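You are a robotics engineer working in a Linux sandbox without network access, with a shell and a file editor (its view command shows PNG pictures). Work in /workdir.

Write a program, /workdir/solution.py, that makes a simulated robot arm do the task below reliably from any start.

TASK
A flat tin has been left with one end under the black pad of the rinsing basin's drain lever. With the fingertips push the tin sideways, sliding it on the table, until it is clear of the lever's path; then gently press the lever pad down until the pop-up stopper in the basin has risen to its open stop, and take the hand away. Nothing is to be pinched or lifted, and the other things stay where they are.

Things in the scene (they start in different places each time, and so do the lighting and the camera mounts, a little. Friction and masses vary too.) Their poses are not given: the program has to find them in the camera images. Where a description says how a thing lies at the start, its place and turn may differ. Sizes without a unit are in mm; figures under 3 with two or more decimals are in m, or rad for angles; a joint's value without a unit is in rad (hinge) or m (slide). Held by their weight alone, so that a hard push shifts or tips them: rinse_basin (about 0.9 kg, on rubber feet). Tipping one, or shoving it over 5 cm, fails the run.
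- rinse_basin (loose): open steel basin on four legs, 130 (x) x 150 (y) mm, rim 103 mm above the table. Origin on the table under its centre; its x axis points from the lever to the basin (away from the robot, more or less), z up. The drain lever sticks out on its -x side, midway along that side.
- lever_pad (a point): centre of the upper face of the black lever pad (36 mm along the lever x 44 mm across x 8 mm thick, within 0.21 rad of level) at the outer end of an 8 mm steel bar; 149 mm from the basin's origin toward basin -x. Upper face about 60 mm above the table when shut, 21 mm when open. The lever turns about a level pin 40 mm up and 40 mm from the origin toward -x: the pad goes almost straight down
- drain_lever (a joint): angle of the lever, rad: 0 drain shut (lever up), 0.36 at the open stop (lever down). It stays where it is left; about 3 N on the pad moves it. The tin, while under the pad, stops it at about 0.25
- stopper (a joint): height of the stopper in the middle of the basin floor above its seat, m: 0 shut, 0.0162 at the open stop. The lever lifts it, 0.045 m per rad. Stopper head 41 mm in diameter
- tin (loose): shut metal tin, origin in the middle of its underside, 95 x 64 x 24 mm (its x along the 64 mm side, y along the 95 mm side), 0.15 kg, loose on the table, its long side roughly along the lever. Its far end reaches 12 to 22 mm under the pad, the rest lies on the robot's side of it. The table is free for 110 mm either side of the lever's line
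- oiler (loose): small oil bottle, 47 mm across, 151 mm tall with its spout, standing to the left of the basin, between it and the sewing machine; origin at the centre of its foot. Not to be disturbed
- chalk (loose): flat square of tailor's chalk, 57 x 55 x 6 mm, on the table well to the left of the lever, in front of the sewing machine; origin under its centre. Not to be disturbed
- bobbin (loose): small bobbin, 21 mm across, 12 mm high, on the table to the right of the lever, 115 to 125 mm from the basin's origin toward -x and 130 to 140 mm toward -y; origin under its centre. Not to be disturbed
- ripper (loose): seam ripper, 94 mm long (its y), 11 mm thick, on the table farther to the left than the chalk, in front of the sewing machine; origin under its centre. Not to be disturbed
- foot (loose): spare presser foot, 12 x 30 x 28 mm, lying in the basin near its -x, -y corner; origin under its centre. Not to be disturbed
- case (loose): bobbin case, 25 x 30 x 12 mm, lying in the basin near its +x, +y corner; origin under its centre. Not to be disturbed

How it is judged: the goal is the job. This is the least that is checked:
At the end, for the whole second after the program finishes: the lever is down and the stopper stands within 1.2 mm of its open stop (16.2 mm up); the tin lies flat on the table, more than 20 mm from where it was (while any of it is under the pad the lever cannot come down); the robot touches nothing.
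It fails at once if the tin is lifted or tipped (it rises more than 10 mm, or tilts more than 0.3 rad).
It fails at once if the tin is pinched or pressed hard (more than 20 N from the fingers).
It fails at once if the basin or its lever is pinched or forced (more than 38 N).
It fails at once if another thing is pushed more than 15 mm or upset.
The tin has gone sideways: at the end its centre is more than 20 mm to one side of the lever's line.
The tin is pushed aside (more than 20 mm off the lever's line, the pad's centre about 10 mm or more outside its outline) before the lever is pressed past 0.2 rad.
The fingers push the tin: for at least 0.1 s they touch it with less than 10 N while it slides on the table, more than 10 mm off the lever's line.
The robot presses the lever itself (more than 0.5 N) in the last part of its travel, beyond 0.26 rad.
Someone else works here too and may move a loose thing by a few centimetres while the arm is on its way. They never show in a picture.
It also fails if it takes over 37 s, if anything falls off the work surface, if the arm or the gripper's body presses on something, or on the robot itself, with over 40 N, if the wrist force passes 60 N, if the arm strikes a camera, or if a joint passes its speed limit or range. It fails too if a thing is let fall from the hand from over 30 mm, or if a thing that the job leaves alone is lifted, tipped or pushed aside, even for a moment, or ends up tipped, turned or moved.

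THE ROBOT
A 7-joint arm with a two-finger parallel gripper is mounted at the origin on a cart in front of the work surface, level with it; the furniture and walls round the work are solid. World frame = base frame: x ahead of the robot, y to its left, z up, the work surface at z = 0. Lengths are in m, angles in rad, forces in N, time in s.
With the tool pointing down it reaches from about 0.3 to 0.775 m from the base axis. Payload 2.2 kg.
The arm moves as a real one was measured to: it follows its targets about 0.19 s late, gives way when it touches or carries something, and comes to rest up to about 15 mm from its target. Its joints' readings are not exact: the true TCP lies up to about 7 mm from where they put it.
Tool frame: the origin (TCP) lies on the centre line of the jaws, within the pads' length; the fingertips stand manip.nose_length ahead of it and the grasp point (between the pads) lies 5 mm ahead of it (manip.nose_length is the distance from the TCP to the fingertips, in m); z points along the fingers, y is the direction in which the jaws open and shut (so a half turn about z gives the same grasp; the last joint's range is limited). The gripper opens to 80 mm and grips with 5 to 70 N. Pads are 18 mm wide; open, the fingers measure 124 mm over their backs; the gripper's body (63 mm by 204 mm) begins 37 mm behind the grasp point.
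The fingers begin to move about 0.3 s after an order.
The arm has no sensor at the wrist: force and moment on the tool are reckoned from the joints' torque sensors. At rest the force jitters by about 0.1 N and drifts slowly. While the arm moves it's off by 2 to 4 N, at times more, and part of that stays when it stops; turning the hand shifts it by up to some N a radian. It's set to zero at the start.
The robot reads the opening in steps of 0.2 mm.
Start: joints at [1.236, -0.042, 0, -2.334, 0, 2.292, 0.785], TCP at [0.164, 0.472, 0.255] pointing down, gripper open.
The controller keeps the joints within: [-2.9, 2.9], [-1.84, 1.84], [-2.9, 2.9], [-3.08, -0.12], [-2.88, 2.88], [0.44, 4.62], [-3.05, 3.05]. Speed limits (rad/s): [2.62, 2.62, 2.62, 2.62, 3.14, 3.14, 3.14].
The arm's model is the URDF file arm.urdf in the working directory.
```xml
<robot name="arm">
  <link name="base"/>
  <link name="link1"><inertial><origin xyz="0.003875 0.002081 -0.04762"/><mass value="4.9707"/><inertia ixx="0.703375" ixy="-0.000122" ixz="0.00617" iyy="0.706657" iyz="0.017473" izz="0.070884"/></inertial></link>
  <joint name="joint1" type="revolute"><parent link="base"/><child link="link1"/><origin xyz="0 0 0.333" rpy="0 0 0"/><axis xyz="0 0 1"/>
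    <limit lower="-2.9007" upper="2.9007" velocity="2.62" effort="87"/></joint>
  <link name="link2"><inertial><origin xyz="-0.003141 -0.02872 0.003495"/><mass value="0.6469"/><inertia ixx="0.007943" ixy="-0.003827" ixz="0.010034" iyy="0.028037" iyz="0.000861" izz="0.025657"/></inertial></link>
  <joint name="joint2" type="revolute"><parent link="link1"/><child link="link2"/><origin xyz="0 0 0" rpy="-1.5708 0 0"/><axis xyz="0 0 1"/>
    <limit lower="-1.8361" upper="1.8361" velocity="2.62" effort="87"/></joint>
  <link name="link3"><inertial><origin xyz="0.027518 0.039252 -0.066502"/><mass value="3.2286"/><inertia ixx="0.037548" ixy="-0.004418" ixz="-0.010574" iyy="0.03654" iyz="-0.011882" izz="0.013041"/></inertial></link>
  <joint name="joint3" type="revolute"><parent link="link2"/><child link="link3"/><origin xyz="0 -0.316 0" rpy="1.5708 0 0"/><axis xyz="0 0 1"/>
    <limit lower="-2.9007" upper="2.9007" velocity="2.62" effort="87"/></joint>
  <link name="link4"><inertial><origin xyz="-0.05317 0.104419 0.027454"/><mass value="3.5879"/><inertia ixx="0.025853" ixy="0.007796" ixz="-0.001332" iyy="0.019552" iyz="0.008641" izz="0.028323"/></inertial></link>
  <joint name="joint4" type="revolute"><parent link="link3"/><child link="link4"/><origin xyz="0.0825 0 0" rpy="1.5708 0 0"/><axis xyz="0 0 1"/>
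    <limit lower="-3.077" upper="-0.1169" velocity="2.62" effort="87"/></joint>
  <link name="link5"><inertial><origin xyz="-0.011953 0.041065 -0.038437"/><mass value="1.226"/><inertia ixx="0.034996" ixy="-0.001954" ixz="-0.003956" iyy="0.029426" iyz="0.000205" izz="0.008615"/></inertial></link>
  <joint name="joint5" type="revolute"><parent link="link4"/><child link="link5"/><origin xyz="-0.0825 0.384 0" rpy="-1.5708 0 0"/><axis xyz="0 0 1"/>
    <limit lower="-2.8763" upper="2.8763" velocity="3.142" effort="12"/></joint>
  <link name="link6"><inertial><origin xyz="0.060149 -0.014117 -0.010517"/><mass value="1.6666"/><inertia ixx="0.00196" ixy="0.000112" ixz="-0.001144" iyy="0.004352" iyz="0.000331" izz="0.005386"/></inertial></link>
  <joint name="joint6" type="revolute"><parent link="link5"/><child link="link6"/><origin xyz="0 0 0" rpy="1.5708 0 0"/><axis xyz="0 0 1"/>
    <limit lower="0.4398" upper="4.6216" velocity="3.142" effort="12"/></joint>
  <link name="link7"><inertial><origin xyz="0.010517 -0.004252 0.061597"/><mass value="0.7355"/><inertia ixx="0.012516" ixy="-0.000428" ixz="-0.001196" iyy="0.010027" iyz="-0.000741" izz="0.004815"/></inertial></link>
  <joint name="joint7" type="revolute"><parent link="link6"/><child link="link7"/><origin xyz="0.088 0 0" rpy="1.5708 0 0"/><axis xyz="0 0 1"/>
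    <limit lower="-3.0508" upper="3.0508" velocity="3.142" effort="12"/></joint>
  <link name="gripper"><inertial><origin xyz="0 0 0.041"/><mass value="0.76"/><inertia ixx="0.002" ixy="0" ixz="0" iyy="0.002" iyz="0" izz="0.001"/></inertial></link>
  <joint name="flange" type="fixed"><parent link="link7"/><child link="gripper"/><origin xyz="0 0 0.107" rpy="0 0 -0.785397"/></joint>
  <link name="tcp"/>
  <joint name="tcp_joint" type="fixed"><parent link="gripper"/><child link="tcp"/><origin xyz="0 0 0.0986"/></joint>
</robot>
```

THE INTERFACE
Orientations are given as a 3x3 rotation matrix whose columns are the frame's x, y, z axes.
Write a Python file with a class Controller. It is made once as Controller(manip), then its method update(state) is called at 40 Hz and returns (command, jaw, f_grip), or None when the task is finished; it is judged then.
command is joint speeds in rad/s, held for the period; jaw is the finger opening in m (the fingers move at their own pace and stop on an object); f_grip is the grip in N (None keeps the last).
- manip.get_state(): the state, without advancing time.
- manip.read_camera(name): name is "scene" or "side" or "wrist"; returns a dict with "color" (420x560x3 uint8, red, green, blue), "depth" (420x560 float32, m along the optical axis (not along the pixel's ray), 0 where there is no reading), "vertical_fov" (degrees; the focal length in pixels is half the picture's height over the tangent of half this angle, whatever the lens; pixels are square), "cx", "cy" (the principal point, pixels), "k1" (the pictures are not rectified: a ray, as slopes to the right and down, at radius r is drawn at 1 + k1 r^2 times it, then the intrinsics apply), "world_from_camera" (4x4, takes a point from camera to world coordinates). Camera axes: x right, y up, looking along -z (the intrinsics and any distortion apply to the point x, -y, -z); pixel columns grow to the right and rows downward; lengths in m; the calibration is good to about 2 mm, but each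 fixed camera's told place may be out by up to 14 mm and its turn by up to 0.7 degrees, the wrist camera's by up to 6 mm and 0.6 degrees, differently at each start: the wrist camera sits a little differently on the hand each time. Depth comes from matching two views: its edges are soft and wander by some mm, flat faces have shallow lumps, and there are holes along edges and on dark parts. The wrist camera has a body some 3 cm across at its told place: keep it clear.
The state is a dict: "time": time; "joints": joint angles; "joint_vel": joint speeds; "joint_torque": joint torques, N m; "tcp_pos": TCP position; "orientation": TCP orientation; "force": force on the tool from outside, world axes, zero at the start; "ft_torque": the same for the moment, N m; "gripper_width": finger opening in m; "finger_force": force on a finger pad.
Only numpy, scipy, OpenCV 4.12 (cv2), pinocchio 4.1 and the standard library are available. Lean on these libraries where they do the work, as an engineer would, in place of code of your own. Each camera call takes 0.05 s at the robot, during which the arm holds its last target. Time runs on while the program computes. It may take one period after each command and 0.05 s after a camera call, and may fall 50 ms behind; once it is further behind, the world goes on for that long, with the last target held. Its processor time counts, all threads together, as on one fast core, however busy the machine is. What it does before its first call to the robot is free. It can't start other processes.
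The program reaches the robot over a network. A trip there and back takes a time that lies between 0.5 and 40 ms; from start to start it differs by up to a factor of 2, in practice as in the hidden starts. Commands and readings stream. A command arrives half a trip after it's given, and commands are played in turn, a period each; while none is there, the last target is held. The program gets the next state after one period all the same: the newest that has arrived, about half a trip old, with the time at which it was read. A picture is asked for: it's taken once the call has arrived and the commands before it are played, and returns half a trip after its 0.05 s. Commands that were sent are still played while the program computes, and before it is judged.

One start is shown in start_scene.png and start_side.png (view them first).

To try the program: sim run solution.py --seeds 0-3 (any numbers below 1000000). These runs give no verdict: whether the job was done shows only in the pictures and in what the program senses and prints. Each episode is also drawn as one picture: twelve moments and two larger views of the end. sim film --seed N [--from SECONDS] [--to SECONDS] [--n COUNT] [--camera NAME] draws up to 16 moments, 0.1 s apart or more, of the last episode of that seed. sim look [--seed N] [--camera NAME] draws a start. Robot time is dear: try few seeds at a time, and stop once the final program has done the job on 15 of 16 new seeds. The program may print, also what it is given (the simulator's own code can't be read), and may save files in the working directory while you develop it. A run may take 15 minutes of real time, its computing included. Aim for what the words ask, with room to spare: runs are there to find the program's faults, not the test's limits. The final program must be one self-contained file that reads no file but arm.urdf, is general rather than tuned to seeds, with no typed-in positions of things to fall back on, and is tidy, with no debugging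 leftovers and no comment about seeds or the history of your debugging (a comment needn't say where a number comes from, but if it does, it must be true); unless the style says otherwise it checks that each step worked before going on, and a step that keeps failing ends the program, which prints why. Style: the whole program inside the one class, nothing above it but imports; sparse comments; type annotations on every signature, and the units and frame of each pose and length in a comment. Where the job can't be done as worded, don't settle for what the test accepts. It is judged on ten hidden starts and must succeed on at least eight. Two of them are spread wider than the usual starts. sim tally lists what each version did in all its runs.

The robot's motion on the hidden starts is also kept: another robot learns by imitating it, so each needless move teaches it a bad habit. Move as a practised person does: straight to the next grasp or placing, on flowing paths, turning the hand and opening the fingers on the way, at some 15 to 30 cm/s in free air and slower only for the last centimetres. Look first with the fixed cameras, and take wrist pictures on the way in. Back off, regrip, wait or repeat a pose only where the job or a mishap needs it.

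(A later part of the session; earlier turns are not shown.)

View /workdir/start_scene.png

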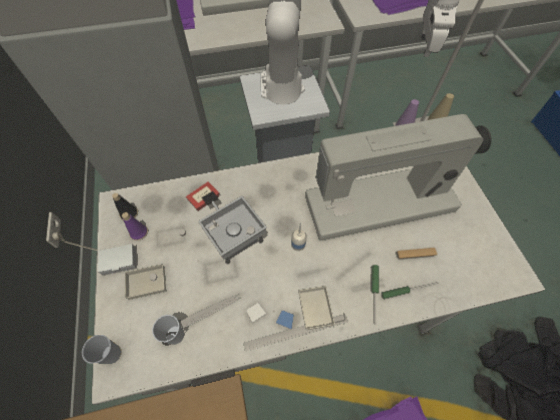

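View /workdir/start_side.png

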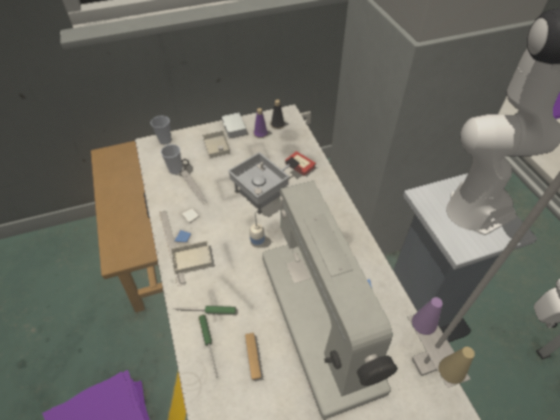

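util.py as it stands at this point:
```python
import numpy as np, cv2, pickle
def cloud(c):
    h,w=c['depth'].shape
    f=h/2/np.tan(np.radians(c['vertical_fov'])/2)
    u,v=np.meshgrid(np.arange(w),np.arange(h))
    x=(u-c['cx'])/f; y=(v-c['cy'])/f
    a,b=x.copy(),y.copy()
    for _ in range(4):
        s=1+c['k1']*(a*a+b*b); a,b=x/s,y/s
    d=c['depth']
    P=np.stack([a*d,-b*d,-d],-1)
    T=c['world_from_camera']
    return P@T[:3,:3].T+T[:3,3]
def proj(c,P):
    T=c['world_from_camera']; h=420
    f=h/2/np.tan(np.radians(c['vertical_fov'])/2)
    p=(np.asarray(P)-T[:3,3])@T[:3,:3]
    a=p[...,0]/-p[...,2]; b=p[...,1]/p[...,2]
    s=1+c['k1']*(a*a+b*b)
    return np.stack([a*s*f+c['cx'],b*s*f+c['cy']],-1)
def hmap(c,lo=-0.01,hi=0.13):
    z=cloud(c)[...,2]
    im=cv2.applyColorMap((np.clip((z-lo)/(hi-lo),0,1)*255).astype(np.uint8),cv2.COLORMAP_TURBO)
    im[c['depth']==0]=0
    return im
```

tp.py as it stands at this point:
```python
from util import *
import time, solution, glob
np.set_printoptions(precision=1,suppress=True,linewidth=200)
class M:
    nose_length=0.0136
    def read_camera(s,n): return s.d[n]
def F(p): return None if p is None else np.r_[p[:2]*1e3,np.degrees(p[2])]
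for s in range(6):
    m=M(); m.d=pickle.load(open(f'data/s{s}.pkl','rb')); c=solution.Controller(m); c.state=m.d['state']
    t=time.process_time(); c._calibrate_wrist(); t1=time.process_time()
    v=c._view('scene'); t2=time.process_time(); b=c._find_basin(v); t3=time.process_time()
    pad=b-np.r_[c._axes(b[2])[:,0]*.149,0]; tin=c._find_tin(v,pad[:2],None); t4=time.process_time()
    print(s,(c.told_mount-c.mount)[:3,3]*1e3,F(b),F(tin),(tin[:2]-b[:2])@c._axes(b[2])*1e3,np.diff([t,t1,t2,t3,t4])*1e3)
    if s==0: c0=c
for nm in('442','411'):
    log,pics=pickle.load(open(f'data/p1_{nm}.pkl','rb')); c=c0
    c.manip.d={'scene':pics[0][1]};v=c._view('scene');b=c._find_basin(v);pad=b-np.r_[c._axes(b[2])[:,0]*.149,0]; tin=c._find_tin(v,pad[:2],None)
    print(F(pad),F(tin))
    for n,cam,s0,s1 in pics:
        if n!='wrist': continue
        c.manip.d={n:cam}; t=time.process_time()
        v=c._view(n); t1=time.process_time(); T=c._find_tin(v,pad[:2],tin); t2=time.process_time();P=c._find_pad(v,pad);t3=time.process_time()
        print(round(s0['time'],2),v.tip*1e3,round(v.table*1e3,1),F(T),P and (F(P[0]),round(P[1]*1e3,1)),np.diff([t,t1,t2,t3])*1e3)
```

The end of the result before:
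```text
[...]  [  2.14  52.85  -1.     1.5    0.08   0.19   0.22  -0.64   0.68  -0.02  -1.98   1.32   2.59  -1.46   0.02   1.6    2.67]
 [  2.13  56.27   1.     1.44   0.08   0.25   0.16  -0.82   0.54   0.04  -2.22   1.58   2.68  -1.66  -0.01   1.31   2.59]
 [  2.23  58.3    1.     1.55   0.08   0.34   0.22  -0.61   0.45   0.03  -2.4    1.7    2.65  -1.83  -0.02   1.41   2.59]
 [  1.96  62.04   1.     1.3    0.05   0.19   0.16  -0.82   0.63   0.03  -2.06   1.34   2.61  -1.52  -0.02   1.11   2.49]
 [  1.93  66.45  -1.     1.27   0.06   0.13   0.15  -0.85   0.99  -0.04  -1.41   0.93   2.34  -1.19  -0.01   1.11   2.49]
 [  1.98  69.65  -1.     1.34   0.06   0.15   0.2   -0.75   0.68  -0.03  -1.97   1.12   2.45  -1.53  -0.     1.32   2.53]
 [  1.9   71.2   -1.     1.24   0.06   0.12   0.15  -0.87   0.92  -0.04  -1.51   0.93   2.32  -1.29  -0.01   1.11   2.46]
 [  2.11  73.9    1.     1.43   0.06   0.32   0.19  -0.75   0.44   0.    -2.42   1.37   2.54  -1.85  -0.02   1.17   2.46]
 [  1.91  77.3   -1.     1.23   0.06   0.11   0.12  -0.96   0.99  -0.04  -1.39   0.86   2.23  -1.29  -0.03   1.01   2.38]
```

```bash
cd /workdir; cat > solution.py <<'E'
from collections.abc import Generator
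from itertools import product
from types import SimpleNamespace
from typing import Any

import cv2
import numpy as np
import pinocchio as pin
from scipy.optimize import least_squares


class Controller:
    """Slides the tin from under the drain lever with shut fingers, then presses the lever down.

    Lengths are in m, angles in rad, times in s, forces in N. Positions are in the base frame
    unless a comment says otherwise. A flat pose is (x, y, yaw) on the table, in the base frame.
    The tip is the point midway between the fingertips; the tip frame has the tool's axes.
    A spot is a place for the tip: (x, y) in the base frame and its height above the table.
    """

    DT = 0.025  # s, control period
    LAG = 0.21  # s, from a command to the arm's reading of it
    RAMP = 0.4  # s, to reach cruising speed
    TRIES = 3

    # Sizes, m, along each thing's own x, y (and z).
    TIN = np.array([0.064, 0.095, 0.024])
    PAD = np.array([0.036, 0.044, 0.008])
    BASIN = np.array([0.130, 0.150])
    LEVER_REACH = 0.149  # m, from the basin's origin to the pad's centre
    PAD_SHUT, PAD_OPEN = 0.060, 0.0205  # m, the centre of the pad's upper face above the table

    # The hand, m, tip frame: half sizes (x, y) of the shut fingertips, then the lower and
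    # upper corners of boxes round the fingers, the body, the camera and the wrist.
    FINGER = np.array([0.008, 0.015])
    HAND_BOXES = (((-0.010, -0.022, -0.046), (0.010, 0.022, -0.018)),
                  ((-0.032, -0.102, -0.112), (0.032, 0.102, -0.046)),
                  ((0.032, -0.005, -0.110), (0.093, 0.030, -0.076)),
                  ((-0.050, -0.050, -0.200), (0.050, 0.050, -0.112)))

    # The hand leans back so that its body passes behind the pad and its camera clears the basin.
    TILTS = (0.40, 0.61, 0.75)
    SLANTS = (0.0, 0.2, 0.4)  # turns of the push towards the robot, for when room is short
    HOVER_HEIGHT, PUSH_HEIGHT = 0.105, 0.014  # m, tip above the table
    START_GAP = 0.014  # m, from the finger to the tin before the push
    PAD_MARGIN = 0.016  # m, from the tin to the pad after the push
    OVERTRAVEL = 0.001  # m, of the fingertip past the lever's open stop
    SWING_RADIUS = 0.37  # m, from the base axis to the tip, midway to the work

    # The obstacle map: cell size, layer thickness and lower corner (x, y), m, base frame.
    CELL, LAYER = 0.005, 0.01
    MAP_CORNER, MAP_SHAPE, LAYERS = np.array([-0.1, -0.7]), (200, 200), 24

    def __init__(self, manip: Any) -> None:
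        cv2.setNumThreads(1)
        self.model = pin.buildModelFromUrdf("arm.urdf")
        tcp = self.model.frames[self.model.getFrameId("tcp")]
        nose = pin.SE3(np.eye(3), np.array([0.0, 0.0, manip.nose_length]))
        self.tip_frame = self.model.addFrame(
            pin.Frame("tip", tcp.parentJoint, tcp.placement * nose, pin.FrameType.OP_FRAME))
        self.data = self.model.createData()
        self.manip = manip
        self.hand_points = np.vstack([self._box_surface(*box) for box in self.HAND_BOXES])
        self.cell_centres = self.MAP_CORNER + (np.dstack(np.indices(self.MAP_SHAPE)) + 0.5) * self.CELL
        self.rays: dict[str, np.ndarray] = {}
        self.table = 0.0  # m, the table's z as the arm's readings put it
        self.clock = 0.0  # s of commands sent
        self.strokes: list[SimpleNamespace] = []
        self.history: list[np.ndarray] = []  # time and wanted tip position of recent commands
        self.trim = np.zeros(3)  # m, added to the tip's target against friction and sag
        self.script = self._run()

    def update(self, state: dict) -> tuple[np.ndarray, float, float] | None:
        self.state = state
        self.tip = state["tcp_pos"] + state["orientation"][:, 2] * self.manip.nose_length
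        try:
            next(self.script)
        except StopIteration:
            return None
        return self._servo(), 0.0, 10.0

    # The job. Each yield lets one control period pass.

    def _run(self) -> Generator:
        self.joints = self.state["joints"].copy()
        self.goal = np.r_[self.tip, self.joints]  # where the strokes end: tip position, posture
        try:
            self._survey()
            yield from self._clear_tin()
            yield from self._open_drain()
            print("Done: the tin is aside and the lever is down.")
        except RuntimeError as reason:
            print(f"Stopped: {reason}.")
            self._halt()
            if self._spot()[2] < self.HOVER_HEIGHT:
                self._withdraw(self.HOVER_HEIGHT)
        yield from self._wait(-self.LAG)

    def _survey(self) -> None:
        self._calibrate_wrist()
        for _ in range(self.TRIES):
            view = self._view("scene")
            self.heights = self._height_map(view)
            basin = self._find_basin(self.heights)
            if basin is None:
                continue
            self.pad = basin - np.r_[self.LEVER_REACH * self._axes(basin[2])[:, 0], 0.0]
            self.pad_height = self.PAD_SHUT
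            self.tin = self._find_tin(view, None)
            if self.tin is not None:
                break
        else:
            raise RuntimeError("the scene camera does not show the basin and the tin")
        level = self.cell_centres[np.abs(self.heights) < 0.01].astype(np.float32)
        self.table_outline = cv2.convexHull(level)
        self.heights = self._obstacles(self.heights, 0.008)
        self._build_field()

    def _clear_tin(self) -> Generator:
        push = self._plan_push(None)
        middle = (self.tip + push.hover) / 2
        bow = np.r_[middle[:2] * (self.SWING_RADIUS / np.linalg.norm(middle[:2]) - 1), 0.02]
        self._go(push.hover, push.attitude, 0.29, self._posture(push), bow)
        yield from self._wait(1.0)
        for _ in range(self.TRIES + 1):
            push = yield from self._come_beside_tin(push)
            if push.ready:
                self._go(push.end, push.attitude, 0.08)
                yield from self._wait(0.1, force_limit=9.0)
            self._withdraw(self.pad_height + 0.03, push)
            yield from self._wait(0.05)
            seen = yield from self._look()
            if push.ready and seen.tin and self._gap(self.tin) > 0.005 and self._aside(self.tin) > 0.03:
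                return
            push = self._plan_push(push)
            self._go(push.hover, push.attitude, 0.2, self._posture(push))
        raise RuntimeError("the tin would not come clear of the lever")

    def _come_beside_tin(self, push: SimpleNamespace) -> Generator:
        """Lowers the fingers beside the tin, looking on the way. Returns the push as last planned."""
        for remaining in (1.0, self.RAMP):
            yield from self._wait(remaining)
            seen = yield from self._look()
            earlier, push = push, self._plan_push(push)
            yield
            self._go(push.hover, push.attitude, 0.2, None if push.kind == earlier.kind else self._posture(push))
        if not seen.tin or np.linalg.norm(push.hover - earlier.hover) > 0.015:
            yield from self._wait(0.1)
        if self.state["gripper_width"] > 0.005:
            raise RuntimeError("the fingers did not shut")
        self._go(push.start, push.attitude, 0.11)
        yield from self._wait(0.6)
        seen = yield from self._look()
        earlier, push = push, self._plan_push(push)
        if not seen.tin or push.kind != earlier.kind or np.linalg.norm(push.start - earlier.start) > 0.012:
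            self._halt()
            return push
        self._go(push.start, push.attitude, 0.11)
        push.ready = yield from self._wait(0.1, force_limit=8.0)
        return push

    def _open_drain(self) -> Generator:
        depth = self.OVERTRAVEL
        for _ in range(self.TRIES):
            attitude, contact = self._plan_press()
            self._go(contact + [0, 0, self.pad_height + 0.018], attitude, 0.15)
            yield from self._wait(0.25)
            self._go(contact + [0, 0, self.PAD_OPEN - depth], attitude, 0.045)
            free = yield from self._wait(0.0, force_limit=12.0)
            for _ in range(int(1.0 / self.DT)):
                if not free or self._spot()[2] < contact[2] + self.PAD_OPEN - depth + 0.0005:
                    break
                yield
            self._withdraw(self.HOVER_HEIGHT + 0.015)
            yield from self._wait(0.3)
            seen = yield from self._look()
            if seen.pad and self.pad_height < self.PAD_OPEN + 0.002:
                return
            depth += 0.002
        raise RuntimeError("the lever would not stay down at its stop")

    # Planning

    def _plan_push(self, current: SimpleNamespace | None) -> SimpleNamespace:
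        """The side, slant and tilt that leave the hand and the tin the most room."""
        pushes = [self._lay_out_push(*kind) for kind in product((1, -1), self.SLANTS, self.TILTS)]
        costs = [push.cost - (0.012 if current and push.kind == current.kind else 0.0) for push in pushes]
        return pushes[int(np.argmin(costs))]

    def _lay_out_push(self, side: int, slant: float, tilt: float) -> SimpleNamespace:
        """A push through the tin's centre, from the lever's left (side 1) or right (side -1)."""
        skew = (self.tin[2] - self.pad[2] + np.pi / 4) % (np.pi / 2) - np.pi / 4
        heading = self.pad[2] - side * max(slant, -side * skew)
        forward, left = self._axes(heading).T
        along = -side * left
        attitude = pin.rpy.rpyToMatrix(np.pi, -tilt, heading)
        reach = (self.TIN[:2] / 2 / np.maximum(np.abs(along @ self._axes(self.tin[2])), 1e-6)).min()
        squared = self.tin[2] + heading - self.pad[2] - skew  # the tin's yaw once flush with the finger
        for travel in np.arange(0.025, 0.16, 0.004):
            end = self.tin[:2] + travel * along
            if (-side * self._aside(end, signed=True) > 0.05
                    and min(self._gap(np.r_[end, yaw]) for yaw in (self.tin[2], squared)) > self.PAD_MARGIN):
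                break
        touch = self.tin[:2] - (reach + self.FINGER[1]) * along + 0.005 * np.tan(tilt) * forward
        start = np.r_[touch - self.START_GAP * along, self.PUSH_HEIGHT]
        finish = np.r_[touch + travel * along, self.PUSH_HEIGHT]
        hover = np.r_[start[:2] - 0.01 * forward, self.HOVER_HEIGHT]

        hand = np.linspace(start, finish, 3)[:, None] + self.hand_points @ attitude.T
        beside = np.maximum(self._outside(hand[..., :2], self.pad, self.PAD), 0.0)
        pad_room = np.hypot(beside, np.maximum(hand[..., 2] - self.pad_height - 0.004, 0.0)).min()
        tin_room = self._room(np.c_[self._rim(np.r_[end, squared], self.TIN), np.zeros(32)])
        edge_room = cv2.pointPolygonTest(self.table_outline, (float(end[0]), float(end[1])), True)
        shortfall = np.maximum([0.035 - self._room(hand), 0.008 - pad_room, 0.025 - tin_room, 0.05 - edge_room], 0)
        effort = 0.05 * slant + 0.03 * tilt + 0.1 * travel + 0.05 * np.linalg.norm(hover - self._spot())
        return SimpleNamespace(kind=(side, slant, tilt), attitude=attitude, along=along, hover=hover, start=start,
                               end=finish, cost=shortfall @ [3.0, 10.0, 1.0, 1.5] + effort, ready=False)

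    def _plan_press(self) -> tuple[np.ndarray, np.ndarray]:
        """The hand's attitude, and the tip's spot for a pad whose upper face is at table height."""
        _, pitch, heading = pin.rpy.matrixToRpy(self._fk(self.goal[3:]).rotation)
        options = []
        for turn, tilt in product((0.0, 0.25, -0.25), (-pitch, self.TILTS[1])):
            attitude = pin.rpy.rpyToMatrix(np.pi, -tilt, heading + turn)
            contact = np.r_[self.pad[:2], 0.0] + self.FINGER[0] * attitude[:, 0]
            room = self._room(contact + [0, 0, self.PAD_OPEN] + self.hand_points @ attitude.T)
            options.append((max(0.02 - room, 0.0) + 0.02 * (abs(turn) + abs(tilt + pitch)), attitude, contact))
        return options[int(np.argmin([option[0] for option in options]))][1:]

    def _posture(self, push: SimpleNamespace) -> np.ndarray:
        """Joint angles at the hover spot from which the rest takes little motion, the elbow clear."""
        press = np.r_[self.pad[:2], self.PAD_OPEN]
        spots = [push.hover, push.start, push.end, press + [0, 0, 0.06], press]
        bearing, heading = np.arctan2(push.start[1], push.start[0]), pin.rpy.matrixToRpy(push.attitude)[2]
        options = []
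        for swivel, roll, bend in ((0, 0, 3.5), (0, 1.2, 2.7), (-0.3, 1.2, 2.7), (0, -1.2, 2.7),
                                   (0, 1.2, 3.6), (0, -1.2, 3.6)):
            seed = np.array([bearing - swivel, 0.6, swivel, -2.3, roll, bend, np.pi / 4 + bearing - heading - roll])
            path = [self._ik((push.start + push.end) / 2, push.attitude, seed, 0.008, 10)]
            cost = 0.0
            for spot in spots:
                path.append(self._ik(spot, push.attitude, path[-1], 0.008, 5))
                twist = np.linalg.norm(pin.log3(self._fk(path[-1]).rotation @ push.attitude.T))
                elbow = self.data.oMi[4].translation + np.outer([0.05, -0.05], self.data.oMi[4].rotation[:, 2])
                cost = max(cost, 20 * twist + 40 * max(0.11 - self._room(elbow), 0.0))
            cost += np.linalg.norm(np.diff(path[1:], axis=0), axis=1).sum()
            options.append((cost + 0.4 * np.linalg.norm(path[1] - self.goal[3:]), path[1]))
        return options[int(np.argmin([option[0] for option in options]))][1]

    def _gap(self, tin: np.ndarray) -> float:
        """Distance, m, seen from above, between the pad and a tin at this flat pose."""
        return min(self._outside(self._rim(self.pad, self.PAD), tin, self.TIN).min(),
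                   self._outside(self._rim(tin, self.TIN), self.pad, self.PAD).min())

    def _aside(self, point: np.ndarray, signed: bool = False) -> float:
        """Distance, m, of a point (x, y) from the lever's line; if signed, positive to its left."""
        offset = (point[:2] - self.pad[:2]) @ self._axes(self.pad[2])[:, 1]
        return offset if signed else abs(offset)

    def _room(self, spots: np.ndarray) -> float:
        """Least level distance, m, from the spots to an obstacle; negative inside one."""
        cells = np.clip((spots[..., :2] - self.MAP_CORNER) / self.CELL, 0, self.MAP_SHAPE[0] - 1).astype(int)
        layers = np.clip(spots[..., 2] / self.LAYER - 0.5, 0, self.LAYERS - 1).astype(int)
        return float(self.field[layers, cells[..., 0], cells[..., 1]].min())

    def _build_field(self) -> None:
        solid = (self.heights > self.LAYER * np.arange(self.LAYERS)[:, None, None]).astype(np.uint8)
        self.field = self.CELL * np.array([
            cv2.distanceTransform(1 - layer, cv2.DIST_L2, 3) - cv2.distanceTransform(layer, cv2.DIST_L2, 3)
            for layer in solid])

    def _obstacles(self, heights: np.ndarray, noise: float) -> np.ndarray:
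        """The height map less the tin, the pad, and whatever is lower than `noise` m."""
        tin = (self._outside(self.cell_centres, self.tin, self.TIN) < 0.04) & (heights < 0.04)
        pad = (self._outside(self.cell_centres, self.pad, self.PAD) < 0.04) & (heights < 0.075)
        solid = ((heights > noise) & ~tin & ~pad).astype(np.uint8)
        return np.where(solid & (cv2.boxFilter(solid, -1, (3, 3), normalize=False) > 2), heights, 0.0)

    # Moving. The wanted path is a sum of smooth strokes, which overlap to round its corners.

    def _go(self, spot: np.ndarray, attitude: np.ndarray, speed: float, posture: np.ndarray | None = None,
            bow: np.ndarray | float = 0.0) -> None:
        """Adds a stroke that ends with the tip at `spot`; its middle is shifted by `bow` m."""
        tip = spot + [0.0, 0.0, self.table]
        goal = np.r_[tip, self._ik(tip, attitude, self.goal[3:] if posture is None else posture, 0.008, 6)]
        change = goal - self.goal
        cruise = max(np.linalg.norm(change[:3]) / speed, np.abs(change[3:]).max() / 1.2, 0.1)
        ramp = min(self.RAMP, np.sqrt(cruise * self.RAMP))
        duration = max(cruise + ramp, 2 * ramp)
        self.strokes.append(SimpleNamespace(end=self.clock + duration, duration=duration, ramp=ramp,
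                                            change=change, bow=bow))
        self.goal = goal

    def _withdraw(self, height: float, push: SimpleNamespace | None = None) -> None:
        """Draws the fingers up and back to `height` m above the table, and off a pushed tin."""
        attitude = self._fk(self.goal[3:]).rotation
        spot = self.goal[:3] - [0.0, 0.0, self.table]
        rise = max(height - spot[2], 0.0)
        spot = spot + np.r_[-0.15 * rise * attitude[:2, 0], rise]
        if push is not None and push.ready:
            spot[:2] -= 0.012 * push.along
        self._go(spot, attitude, 0.18)

    def _halt(self) -> None:
        self.goal = self._wanted()
        self.strokes.clear()

    def _wait(self, remaining: float, force_limit: float = np.inf) -> Generator:
        """Lets the strokes run until `remaining` s are left. Halts and returns False on a hard touch."""
        rest = self.state["force"].copy()
        end = max([stroke.end for stroke in self.strokes], default=self.clock)
        while self.clock < end - remaining:
            if np.linalg.norm(self.state["force"] - rest) > force_limit:
                self._halt()
                return False
            yield
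        return True

    def _spot(self) -> np.ndarray:
        return self.tip - [0.0, 0.0, self.table]

    def _wanted(self) -> np.ndarray:
        """The tip position and the posture that the strokes ask for now."""
        self.strokes = [stroke for stroke in self.strokes if stroke.end > self.clock]
        wanted = self.goal.copy()
        for stroke in self.strokes:
            left = stroke.end - self.clock
            edge = min(left, stroke.duration - left)
            eased = min(edge, stroke.ramp)
            part = edge - eased / 2 - stroke.ramp / (2 * np.pi) * np.sin(np.pi * eased / stroke.ramp)
            part /= stroke.duration - stroke.ramp
            wanted -= stroke.change * (part if edge == left else 1 - part)
            wanted[:3] += stroke.bow * 4 * part * (1 - part)
        return wanted

    def _servo(self) -> np.ndarray:
        """Joint speeds, rad/s, for the next period."""
        self.clock += self.DT
        wanted = self._wanted()
        self.history = self.history[-20:] + [np.r_[self.state["time"], wanted[:3]]]
        past = np.array(self.history)
        due = np.array([np.interp(self.state["time"] - self.LAG, past[:, 0], past[:, i]) for i in (1, 2, 3)])
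        speed = np.linalg.norm(wanted[:3] - due) / self.LAG
        gain = 2.5 / (1 + (speed / 0.12) ** 2)
        self.trim = np.clip(self.trim + gain * self.DT * (due - self.tip), -0.018, 0.018)
        joints = self._ik(wanted[:3] + self.trim, self._fk(wanted[3:]).rotation, wanted[3:], 0.04, 4)
        command = (joints - self.joints) / self.DT
        command /= max(1.0, np.abs(command).max() / 1.8)
        self.joints += command * self.DT
        return command

    def _fk(self, joints: np.ndarray) -> pin.SE3:
        pin.forwardKinematics(self.model, self.data, joints)
        return pin.updateFramePlacement(self.model, self.data, self.tip_frame).copy()

    def _ik(self, tip: np.ndarray, attitude: np.ndarray, anchor: np.ndarray, pull: float, steps: int) -> np.ndarray:
        """Joint angles for a tip pose, drawn towards `anchor` with a weight of `pull` m/rad."""
        task = np.array([1.0, 1.0, 1.0, 0.15, 0.15, 0.15])
        spring = pull ** 2 * np.array([1.0, 1.0, 2.0, 1.0, 0.5, 0.5, 0.3])
        joints = anchor.copy()
        for _ in range(steps):
            jacobian = task[:, None] * pin.computeFrameJacobian(
                self.model, self.data, joints, self.tip_frame, pin.LOCAL_WORLD_ALIGNED)
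            pose = pin.updateFramePlacement(self.model, self.data, self.tip_frame)
            error = task * np.concatenate([tip - pose.translation, pin.log3(attitude @ pose.rotation.T)])
            step = np.linalg.solve(jacobian.T @ jacobian + np.diag(spring),
                                   jacobian.T @ error + spring * (anchor - joints))
            joints = np.clip(joints + step / max(1.0, 2 * np.abs(step).max()),
                             self.model.lowerPositionLimit + 0.08, self.model.upperPositionLimit - 0.08)
        return joints

    # Seeing

    def _look(self) -> Generator:
        """Updates the table, pad, tin and obstacles from the wrist camera. Returns which were seen."""
        view = self._view("wrist")
        self.table = view.table
        pad = self._find_pad(view)
        if pad is not None:
            self.pad, self.pad_height = pad
        tin = self._find_tin(view, self.tin)
        if tin is not None:
            self.tin = tin
        yield
        if tin is not None:
            self.heights = np.maximum(self.heights, self._obstacles(self._height_map(view), 0.004))
            self._build_field()
            yield
        return SimpleNamespace(tin=tin is not None, pad=pad is not None)

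    def _shoot(self, name: str) -> SimpleNamespace:
        """A picture with its pixels' rays (camera frame, unit depth) and the camera's told pose."""
        shot = self.manip.read_camera(name)
        step = 2 if name == "wrist" else 1
        if name not in self.rays:
            rows, cols = shot["depth"].shape
            focal = rows / 2 / np.tan(np.radians(shot["vertical_fov"]) / 2)
            u, v = np.meshgrid(np.arange(0, cols, step), np.arange(0, rows, step))
            x, y = (u - shot["cx"]) / focal, (v - shot["cy"]) / focal
            scale = 1 + shot["k1"] * (x * x + y * y)
            scale = 1 + shot["k1"] * (x * x + y * y) / scale ** 2
            self.rays[name] = np.dstack([x / scale, -y / scale, -np.ones_like(x)]).astype(np.float32)
        return SimpleNamespace(
            color=shot["color"][::step, ::step].astype(np.float32), rays=self.rays[name],
            depth=np.ascontiguousarray(shot["depth"][::step, ::step]), pose=np.array(shot["world_from_camera"]))

    def _calibrate_wrist(self) -> None:
        """Finds where the wrist camera sits on the hand from the open fingers, with the arm at rest."""
        view = self._shoot("wrist")
        self.told_mount = self._fk(self.state["joints"]).inverse().homogeneous @ view.pose  # tip from camera
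        eye = self.told_mount[:3, 3]
        near = (view.depth > 0) & (view.depth < 0.16)
        rays = view.rays[near] @ self.told_mount[:3, :3].T
        points = eye + rays * view.depth[near][:, None]  # m, tip frame
        jaw = self.state["gripper_width"] / 2
        error = np.zeros(3)
        for _ in range(3):
            seen = points - error
            face = (np.abs(np.abs(seen[:, 1]) - jaw - 0.008) < 0.004) & (np.abs(seen[:, 2] + 0.008) < 0.004)
            if face.sum() < 20:
                raise RuntimeError("the wrist camera does not show the fingers")
            front = np.median(points[face, 0])
            outline = eye + rays * ((front - eye[0]) / rays[:, :1])
            ends, backs = [], []
            for side in (1, -1):
                finger = outline[side * outline[:, 1] > 0]
                strip = finger[np.abs(side * (finger[:, 1] - error[1]) - jaw - 0.007) < 0.004]
                ends.append(np.percentile(strip[:, 2], 99.5))
                band = finger[np.abs(finger[:, 2] - ends[-1] + 0.007) < 0.004]
                backs.append(side * np.percentile(side * band[:, 1], 99))
            error = np.array([front - self.FINGER[0], np.mean(backs), np.mean(ends)])
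        self.mount = self.told_mount.copy()
        self.mount[:3, 3] -= error

    def _view(self, name: str) -> SimpleNamespace:
        """A picture levelled on the table: eye, rays and points in the base frame, z above the table."""
        view = self._shoot(name)
        view.valid = view.depth > 0
        view.hand = np.zeros_like(view.valid)
        pivot = view.pose[:3, 3]
        if name == "wrist":
            hand = view.pose @ np.linalg.inv(self.told_mount)
            view.pose, pivot = hand @ self.mount, hand[:3, 3]
            local = cv2.transform(view.rays * view.depth[..., None], self.mount[:3])
            fingers = (view.valid & (local[..., 2] < 0.002) & (local[..., 0] < 0.016)
                       & (np.abs(local[..., 1]) < 0.03))
            view.hand = self._grow(fingers, 7)
            view.valid &= ~view.hand
        points = cv2.transform(view.rays[::3, ::3] * view.depth[::3, ::3, None], view.pose[:3])
        points = points[view.valid[::3, ::3]].astype(float)
        points = points[(points[:, 0] > 0.3) & (np.hypot(points[:, 0], points[:, 1]) < 0.95)]
        plane, basis = np.zeros(3), np.c_[points[:, :2], np.ones(len(points))]
        for band in (0.04, 0.015, 0.007, 0.004):
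            flat = np.abs(points[:, 2] - basis @ plane) < band
            if flat.sum() < 200:
                raise RuntimeError(f"the {name} camera does not show the table")
            plane = np.linalg.solve(basis[flat].T @ basis[flat], basis[flat].T @ points[flat, 2])
        view.table = plane @ [pivot[0], pivot[1], 1.0]
        level = pin.exp3(np.array([-plane[1], plane[0], 0.0]))
        view.eye = pivot + level @ (view.pose[:3, 3] - pivot) - [0.0, 0.0, view.table]
        view.rays = cv2.transform(view.rays, level @ view.pose[:3, :3])
        view.points = view.eye.astype(np.float32) + view.rays * view.depth[..., None]
        view.height = np.where(view.valid, view.points[..., 2], np.nan)
        return view

    def _height_map(self, view: SimpleNamespace) -> np.ndarray:
        """The highest point in each cell, m above the table; -1 where nothing is seen."""
        median = cv2.medianBlur(view.depth, 3)
        steep = cv2.morphologyEx(median, cv2.MORPH_GRADIENT, np.ones((3, 3), np.uint8)) > 0.04
        points = view.points[view.valid & (np.abs(view.depth - median) < 0.01) & ~steep]
        cells = np.floor((points[:, :2] - self.MAP_CORNER) / self.CELL).astype(int)
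        off_robot = np.hypot(points[:, 0], points[:, 1]) > 0.27
        inside = ((cells >= 0) & (cells < self.MAP_SHAPE)).all(axis=1) & off_robot
        heights = np.full(self.MAP_SHAPE, -1.0, np.float32)
        np.maximum.at(heights, tuple(cells[inside].T), points[inside, 2])
        return heights

    def _find_basin(self, heights: np.ndarray) -> np.ndarray | None:
        """Flat pose of the basin, its x axis pointing away from the robot."""
        tray = ((heights > 0.06) & (heights < 0.125)).astype(np.uint8)
        tray = cv2.morphologyEx(tray, cv2.MORPH_CLOSE, np.ones((3, 3), np.uint8))
        tray = cv2.morphologyEx(tray, cv2.MORPH_OPEN, cv2.getStructuringElement(cv2.MORPH_ELLIPSE, (11, 11)))
        best, least = None, 0.05
        for contour in cv2.findContours(tray, cv2.RETR_EXTERNAL, cv2.CHAIN_APPROX_NONE)[0]:
            pose, sides = self._enclose(self.cell_centres[contour[:, 0, 1], contour[:, 0, 0]])
            error = np.abs(sides - self.BASIN).sum()
            if error < least:
                best, least = pose, error
        return best

    def _find_tin(self, view: SimpleNamespace, guess: np.ndarray | None) -> np.ndarray | None:
        """Flat pose of the red tin near the pad."""
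        red, green, blue = cv2.split(view.color)
        lid = view.eye[:2] + view.rays[..., :2] / view.rays[..., 2:] * (self.TIN[2] - view.eye[2])
        mask = (red > 1.45 * np.maximum(green, blue) + 4) & ~view.hand & ~(view.height > 0.04)
        mask[mask] = np.linalg.norm(lid[mask] - self.pad[:2], axis=-1) < 0.22
        top = np.abs(view.height - self.TIN[2]) < 0.006
        mask = self._largest_blob(mask, top)
        if mask is None:
            return None
        pose, _ = self._enclose(lid[mask & top])
        guesses = [pose] if guess is None else [guess, np.r_[pose[:2], guess[2]]]
        black = np.maximum(red, green) < 30
        hidden = self._grow((view.height > 0.04) | view.hand | black, 5)
        return self._fit_box(view, mask, hidden, self.TIN, self.TIN[2], guesses)

    def _find_pad(self, view: SimpleNamespace) -> tuple[np.ndarray, float] | None:
        """Flat pose of the black pad, and the height of its upper face's centre above the table, m."""
        red, green, blue = cv2.split(view.color)
        grey = np.maximum(np.maximum(red, green), blue)
        dark = (grey < 0.33 * np.percentile(grey[::3, ::3], 75)) & ~view.hand
        dark &= ~(view.height < 0.006) & ~(view.height > 0.075)
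        dark = cv2.morphologyEx(dark.astype(np.uint8), cv2.MORPH_OPEN, np.ones((3, 3), np.uint8)) > 0
        close = dark & view.valid
        close[close] = np.linalg.norm(view.points[close][:, :2] - self.pad[:2], axis=-1) < 0.07
        mask = self._largest_blob(dark, close)
        if mask is None:
            return None
        face = view.points[~self._grow(~mask, 7) & view.valid].astype(float)
        if len(face) < 30:
            return None
        centre = np.median(face, axis=0)
        pose = self._fit_box(view, mask, self._grow(view.hand, 3), self.PAD, centre[2],
                             [np.r_[centre[:2], self.pad[2]]])
        if pose is None:
            return None
        along = (face[:, :2] - pose[:2]) @ self._axes(pose[2])[:, 0]
        slope = np.interp(centre[2], [self.PAD_OPEN, self.PAD_SHUT], [0.21, -0.15])
        return pose, float(np.median(face[:, 2] - slope * along))

    def _fit_box(self, view: SimpleNamespace, mask: np.ndarray, hidden: np.ndarray, size: np.ndarray,
                 top: float, guesses: list[np.ndarray]) -> np.ndarray | None:
        """Flat pose of a box, its top `top` m above the table, whose silhouette matches the mask's."""
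        hull = np.zeros(mask.shape, np.uint8)
        cv2.polylines(hull, [cv2.convexHull(cv2.findNonZero(mask.astype(np.uint8)))], True, 1)
        outline = (hull > 0) & self._grow(mask, 3) & ~hidden
        outline[:2] = outline[-2:] = outline[:, :2] = outline[:, -2:] = False
        rays = view.rays[outline].astype(float)
        if len(rays) < 25:
            return None
        rays = rays[::len(rays) // 120 + 1]
        levels = top - size[2] * np.array([0.0, 0.5, 1.0])
        hits = view.eye[:2] + rays[:, :2] / rays[:, 2:] * (levels - view.eye[2])[:, None, None]
        half_pixel = np.linalg.norm(view.rays[1, 0] - view.rays[0, 0]) * (view.eye[2] - top) / 2

        def misfit(pose: np.ndarray, guess: np.ndarray) -> np.ndarray:
            gaps = self._outside(hits, pose, size).min(axis=0) + half_pixel
            return np.concatenate([gaps, (pose - guess) * [0.02, 0.02, 0.002]])

        fits = [least_squares(misfit, guess, args=(guess,), loss="soft_l1", f_scale=0.001,
                              x_scale=[1, 1, 20], xtol=1e-4, max_nfev=15) for guess in guesses]
        best = fits[int(np.argmin([fit.cost for fit in fits]))]
        return best.x if np.percentile(np.abs(best.fun), 70) < 0.002 + half_pixel else None

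    # Geometry

    @staticmethod
    def _axes(yaw: float) -> np.ndarray:
        return np.array([[np.cos(yaw), -np.sin(yaw)], [np.sin(yaw), np.cos(yaw)]])

    def _outside(self, points: np.ndarray, pose: np.ndarray, size: np.ndarray) -> np.ndarray:
        """How far, m, points (x, y) lie outside a rectangle at a flat pose; negative inside."""
        beyond = np.abs((points - pose[:2]) @ self._axes(pose[2])) - size[:2] / 2
        return np.maximum(beyond[..., 0], beyond[..., 1])

    def _rim(self, pose: np.ndarray, size: np.ndarray) -> np.ndarray:
        """Points (x, y) round a rectangle at a flat pose."""
        return pose[:2] + (self.UNIT_RIM * size[:2]) @ self._axes(pose[2]).T

    UNIT_RIM = np.array([(x, y) for x, y in product(range(-4, 5), repeat=2) if 4 in (abs(x), abs(y))]) / 8

    @staticmethod
    def _enclose(points: np.ndarray) -> tuple[np.ndarray, np.ndarray]:
        """Flat pose (x along the short side) and sides, m, of the least rectangle round points (x, y)."""
        centre, sides, degrees = cv2.minAreaRect(points.astype(np.float32))
        yaw = np.radians(degrees) + (np.pi / 2 if sides[0] > sides[1] else 0.0)
        return np.array([*centre, (yaw + np.pi / 2) % np.pi - np.pi / 2]), np.sort(sides)

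    @staticmethod
    def _grow(mask: np.ndarray, pixels: int) -> np.ndarray:
        return cv2.dilate(mask.astype(np.uint8), np.ones((pixels, pixels), np.uint8)) > 0

    @staticmethod
    def _largest_blob(mask: np.ndarray, votes: np.ndarray) -> np.ndarray | None:
        count, labels = cv2.connectedComponents(mask.astype(np.uint8))
        tally = np.bincount(labels[mask & votes], minlength=count)
        return labels == tally.argmax() if tally.max() >= 40 else None

    @staticmethod
    def _box_surface(low: tuple, high: tuple) -> np.ndarray:
        ticks = [np.linspace(a, b, int((b - a) / 0.02) + 2) for a, b in zip(low, high)]
        grid = np.stack(np.meshgrid(*ticks), axis=-1).reshape(-1, 3)
        return grid[((grid == low) | (grid == high)).any(axis=1)]
E
cat > tp.py <<'E'
from util import *
import time, solution, glob, itertools
np.set_printoptions(precision=1,suppress=True,linewidth=200)
class M:
    nose_length=0.0136
    def read_camera(s,n): return s.d[n]
def F(p): return None if p is None else np.r_[p[:2]*1e3,np.degrees(p[2])]
ims=[]
for s in range(6):
    m=M(); m.d=pickle.load(open(f'data/s{s}.pkl','rb')); c=solution.Controller(m); c.state=st=m.d['state']
    c.tip=st['tcp_pos'].copy(); c.goal=np.r_[c.tip,st['joints']]
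    t=time.process_time(); c._survey(); t1=time.process_time(); p=c._plan_push(None); t2=time.process_time(); q=c._posture(p); t3=time.process_time()
    print(s,(c.told_mount-c.mount)[:3,3]*1e3,F(c.pad),F(c.tin),p.kind,p.cost,np.linalg.norm(p.end-p.start),q,np.diff([t,t1,t2,t3])*1e3)
    print(np.array([c._lay_out_push(*k).cost for k in itertools.product((1,-1),c.SLANTS,c.TILTS)])*1e3)
    im=cv2.applyColorMap((np.clip(c.heights/.2,0,1)*255).astype(np.uint8),cv2.COLORMAP_TURBO); im=cv2.resize(im,None,fx=3,fy=3,interpolation=0)
    def dr(P,col):
        for x in P: cv2.circle(im,tuple(((x[:2]-c.MAP_CORNER)/c.CELL*3).astype(int)[::-1].tolist()),1,col,-1)
    dr(c._rim(c.tin,c.TIN),(0,0,255));dr(c._rim(c.pad,c.PAD),(255,255,255));dr(c.table_outline[:,0],(0,255,0))
    dr(p.start+c.hand_points@p.attitude.T,(200,200,200));dr([p.start,p.end],(0,255,255))
    ims.append(im[::-1,::-1])
cv2.imwrite('pics/a.png',np.vstack([np.hstack(ims[:3]),np.hstack(ims[3:])]))
E
OMP_NUM_THREADS=1 OPENBLAS_NUM_THREADS=1 python3 tp.py
```

View /workdir/pics/a.png

```text
0 [-1.8  1.7 -7.1] [ 493.5 -342.5    0. ] [ 449.6 -330.8   -1.4] (-1, 0.0, 0.4) 0.06639645576153969 0.09100000000000003 [-0.4  0.4 -0.3 -2.1  1.   2.7 -0.8] [73.2 20.   6.8]
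[ 67.2  73.5  77.8  71.9  78.3  82.5  85.9  87.4  91.6  66.4  72.7  76.9  92.2  83.   87.2 117.9  92.5  96.7]
1 [-1.6 -4.3 -5.3] [ 539.2 -216.1    8.7] [ 488.7 -212.8    8.5] (1, 0.0, 0.4) 0.056622346874248955 0.11100000000000002 [-1.2  0.3  0.7 -2.6 -0.5  3.2  0.6] [53.2 15.8  6.1]
[ 56.6  62.9  67.2  66.4  72.7  77.  166.6 144.3 134.2  61.8  68.1  72.4  72.1  78.4  82.6  87.7  87.4  91.6]
2 [-3.4  0.  -3.9] [ 519.8 -205.    -9.5] [ 469.8 -205.8  -15.5] (-1, 0.2, 0.4) 0.07268264360588869 0.107 [-1.3  0.4  0.7 -2.5 -0.   3.1  0.1] [52.8 16.5  6.3]
[110.4 102.4  92.3 184.1 155.6 145.5 234.5 220.7 218.8  73.7  80.   84.2  72.7  79.   83.2  82.4  88.7  92.9]
3 [ 1.6 -0.1 -6.9] [ 526.  -242.5    0. ] [ 476.3 -277.2   11.8] (1, 0.0, 0.4) 0.05570610175921388 0.07500000000000004 [-1.2  0.3  0.6 -2.6 -0.3  3.2  0.5] [66.1 14.2  6.3]
[ 55.7  62.   66.3  70.9  71.   75.3 123.2 102.5  91.3  68.6  74.9  79.1  78.6  84.9  89.1  86.8  93.1  97.3]
4 [ 1.4 -0.3  0.3] [ 558.9 -184.6  -32. ] [ 517.6 -153.1  -25.2] (-1, 0.4, 0.75) 0.20570150142675253 0.08700000000000002 [-0.4  0.5 -0.2 -2.5 -0.6  3.8  1. ] [65.7 15.6  6.2]
[274.1 280.4 278.5 312.2 334.8 330.9 316.4 337.  355.6 240.6 261.3 251.2 234.5 247.1 245.1 215.7 215.8 205.7]
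5 [ 4.7  0.7 -1.4] [ 516.8 -333.4   -4.4] [ 467.8 -328.2  -12.9] (1, 0.0, 0.4) 0.060625747447621677 0.09899999999999996 [-1.   0.3  0.4 -2.5 -0.2  3.2  0.6] [68.4 16.8  6.3]
[60.6 67.  71.2 70.7 77.1 81.3 86.  86.7 91.  68.  74.4 78.6 77.3 83.6 87.8 87.3 93.6 97.8]
```

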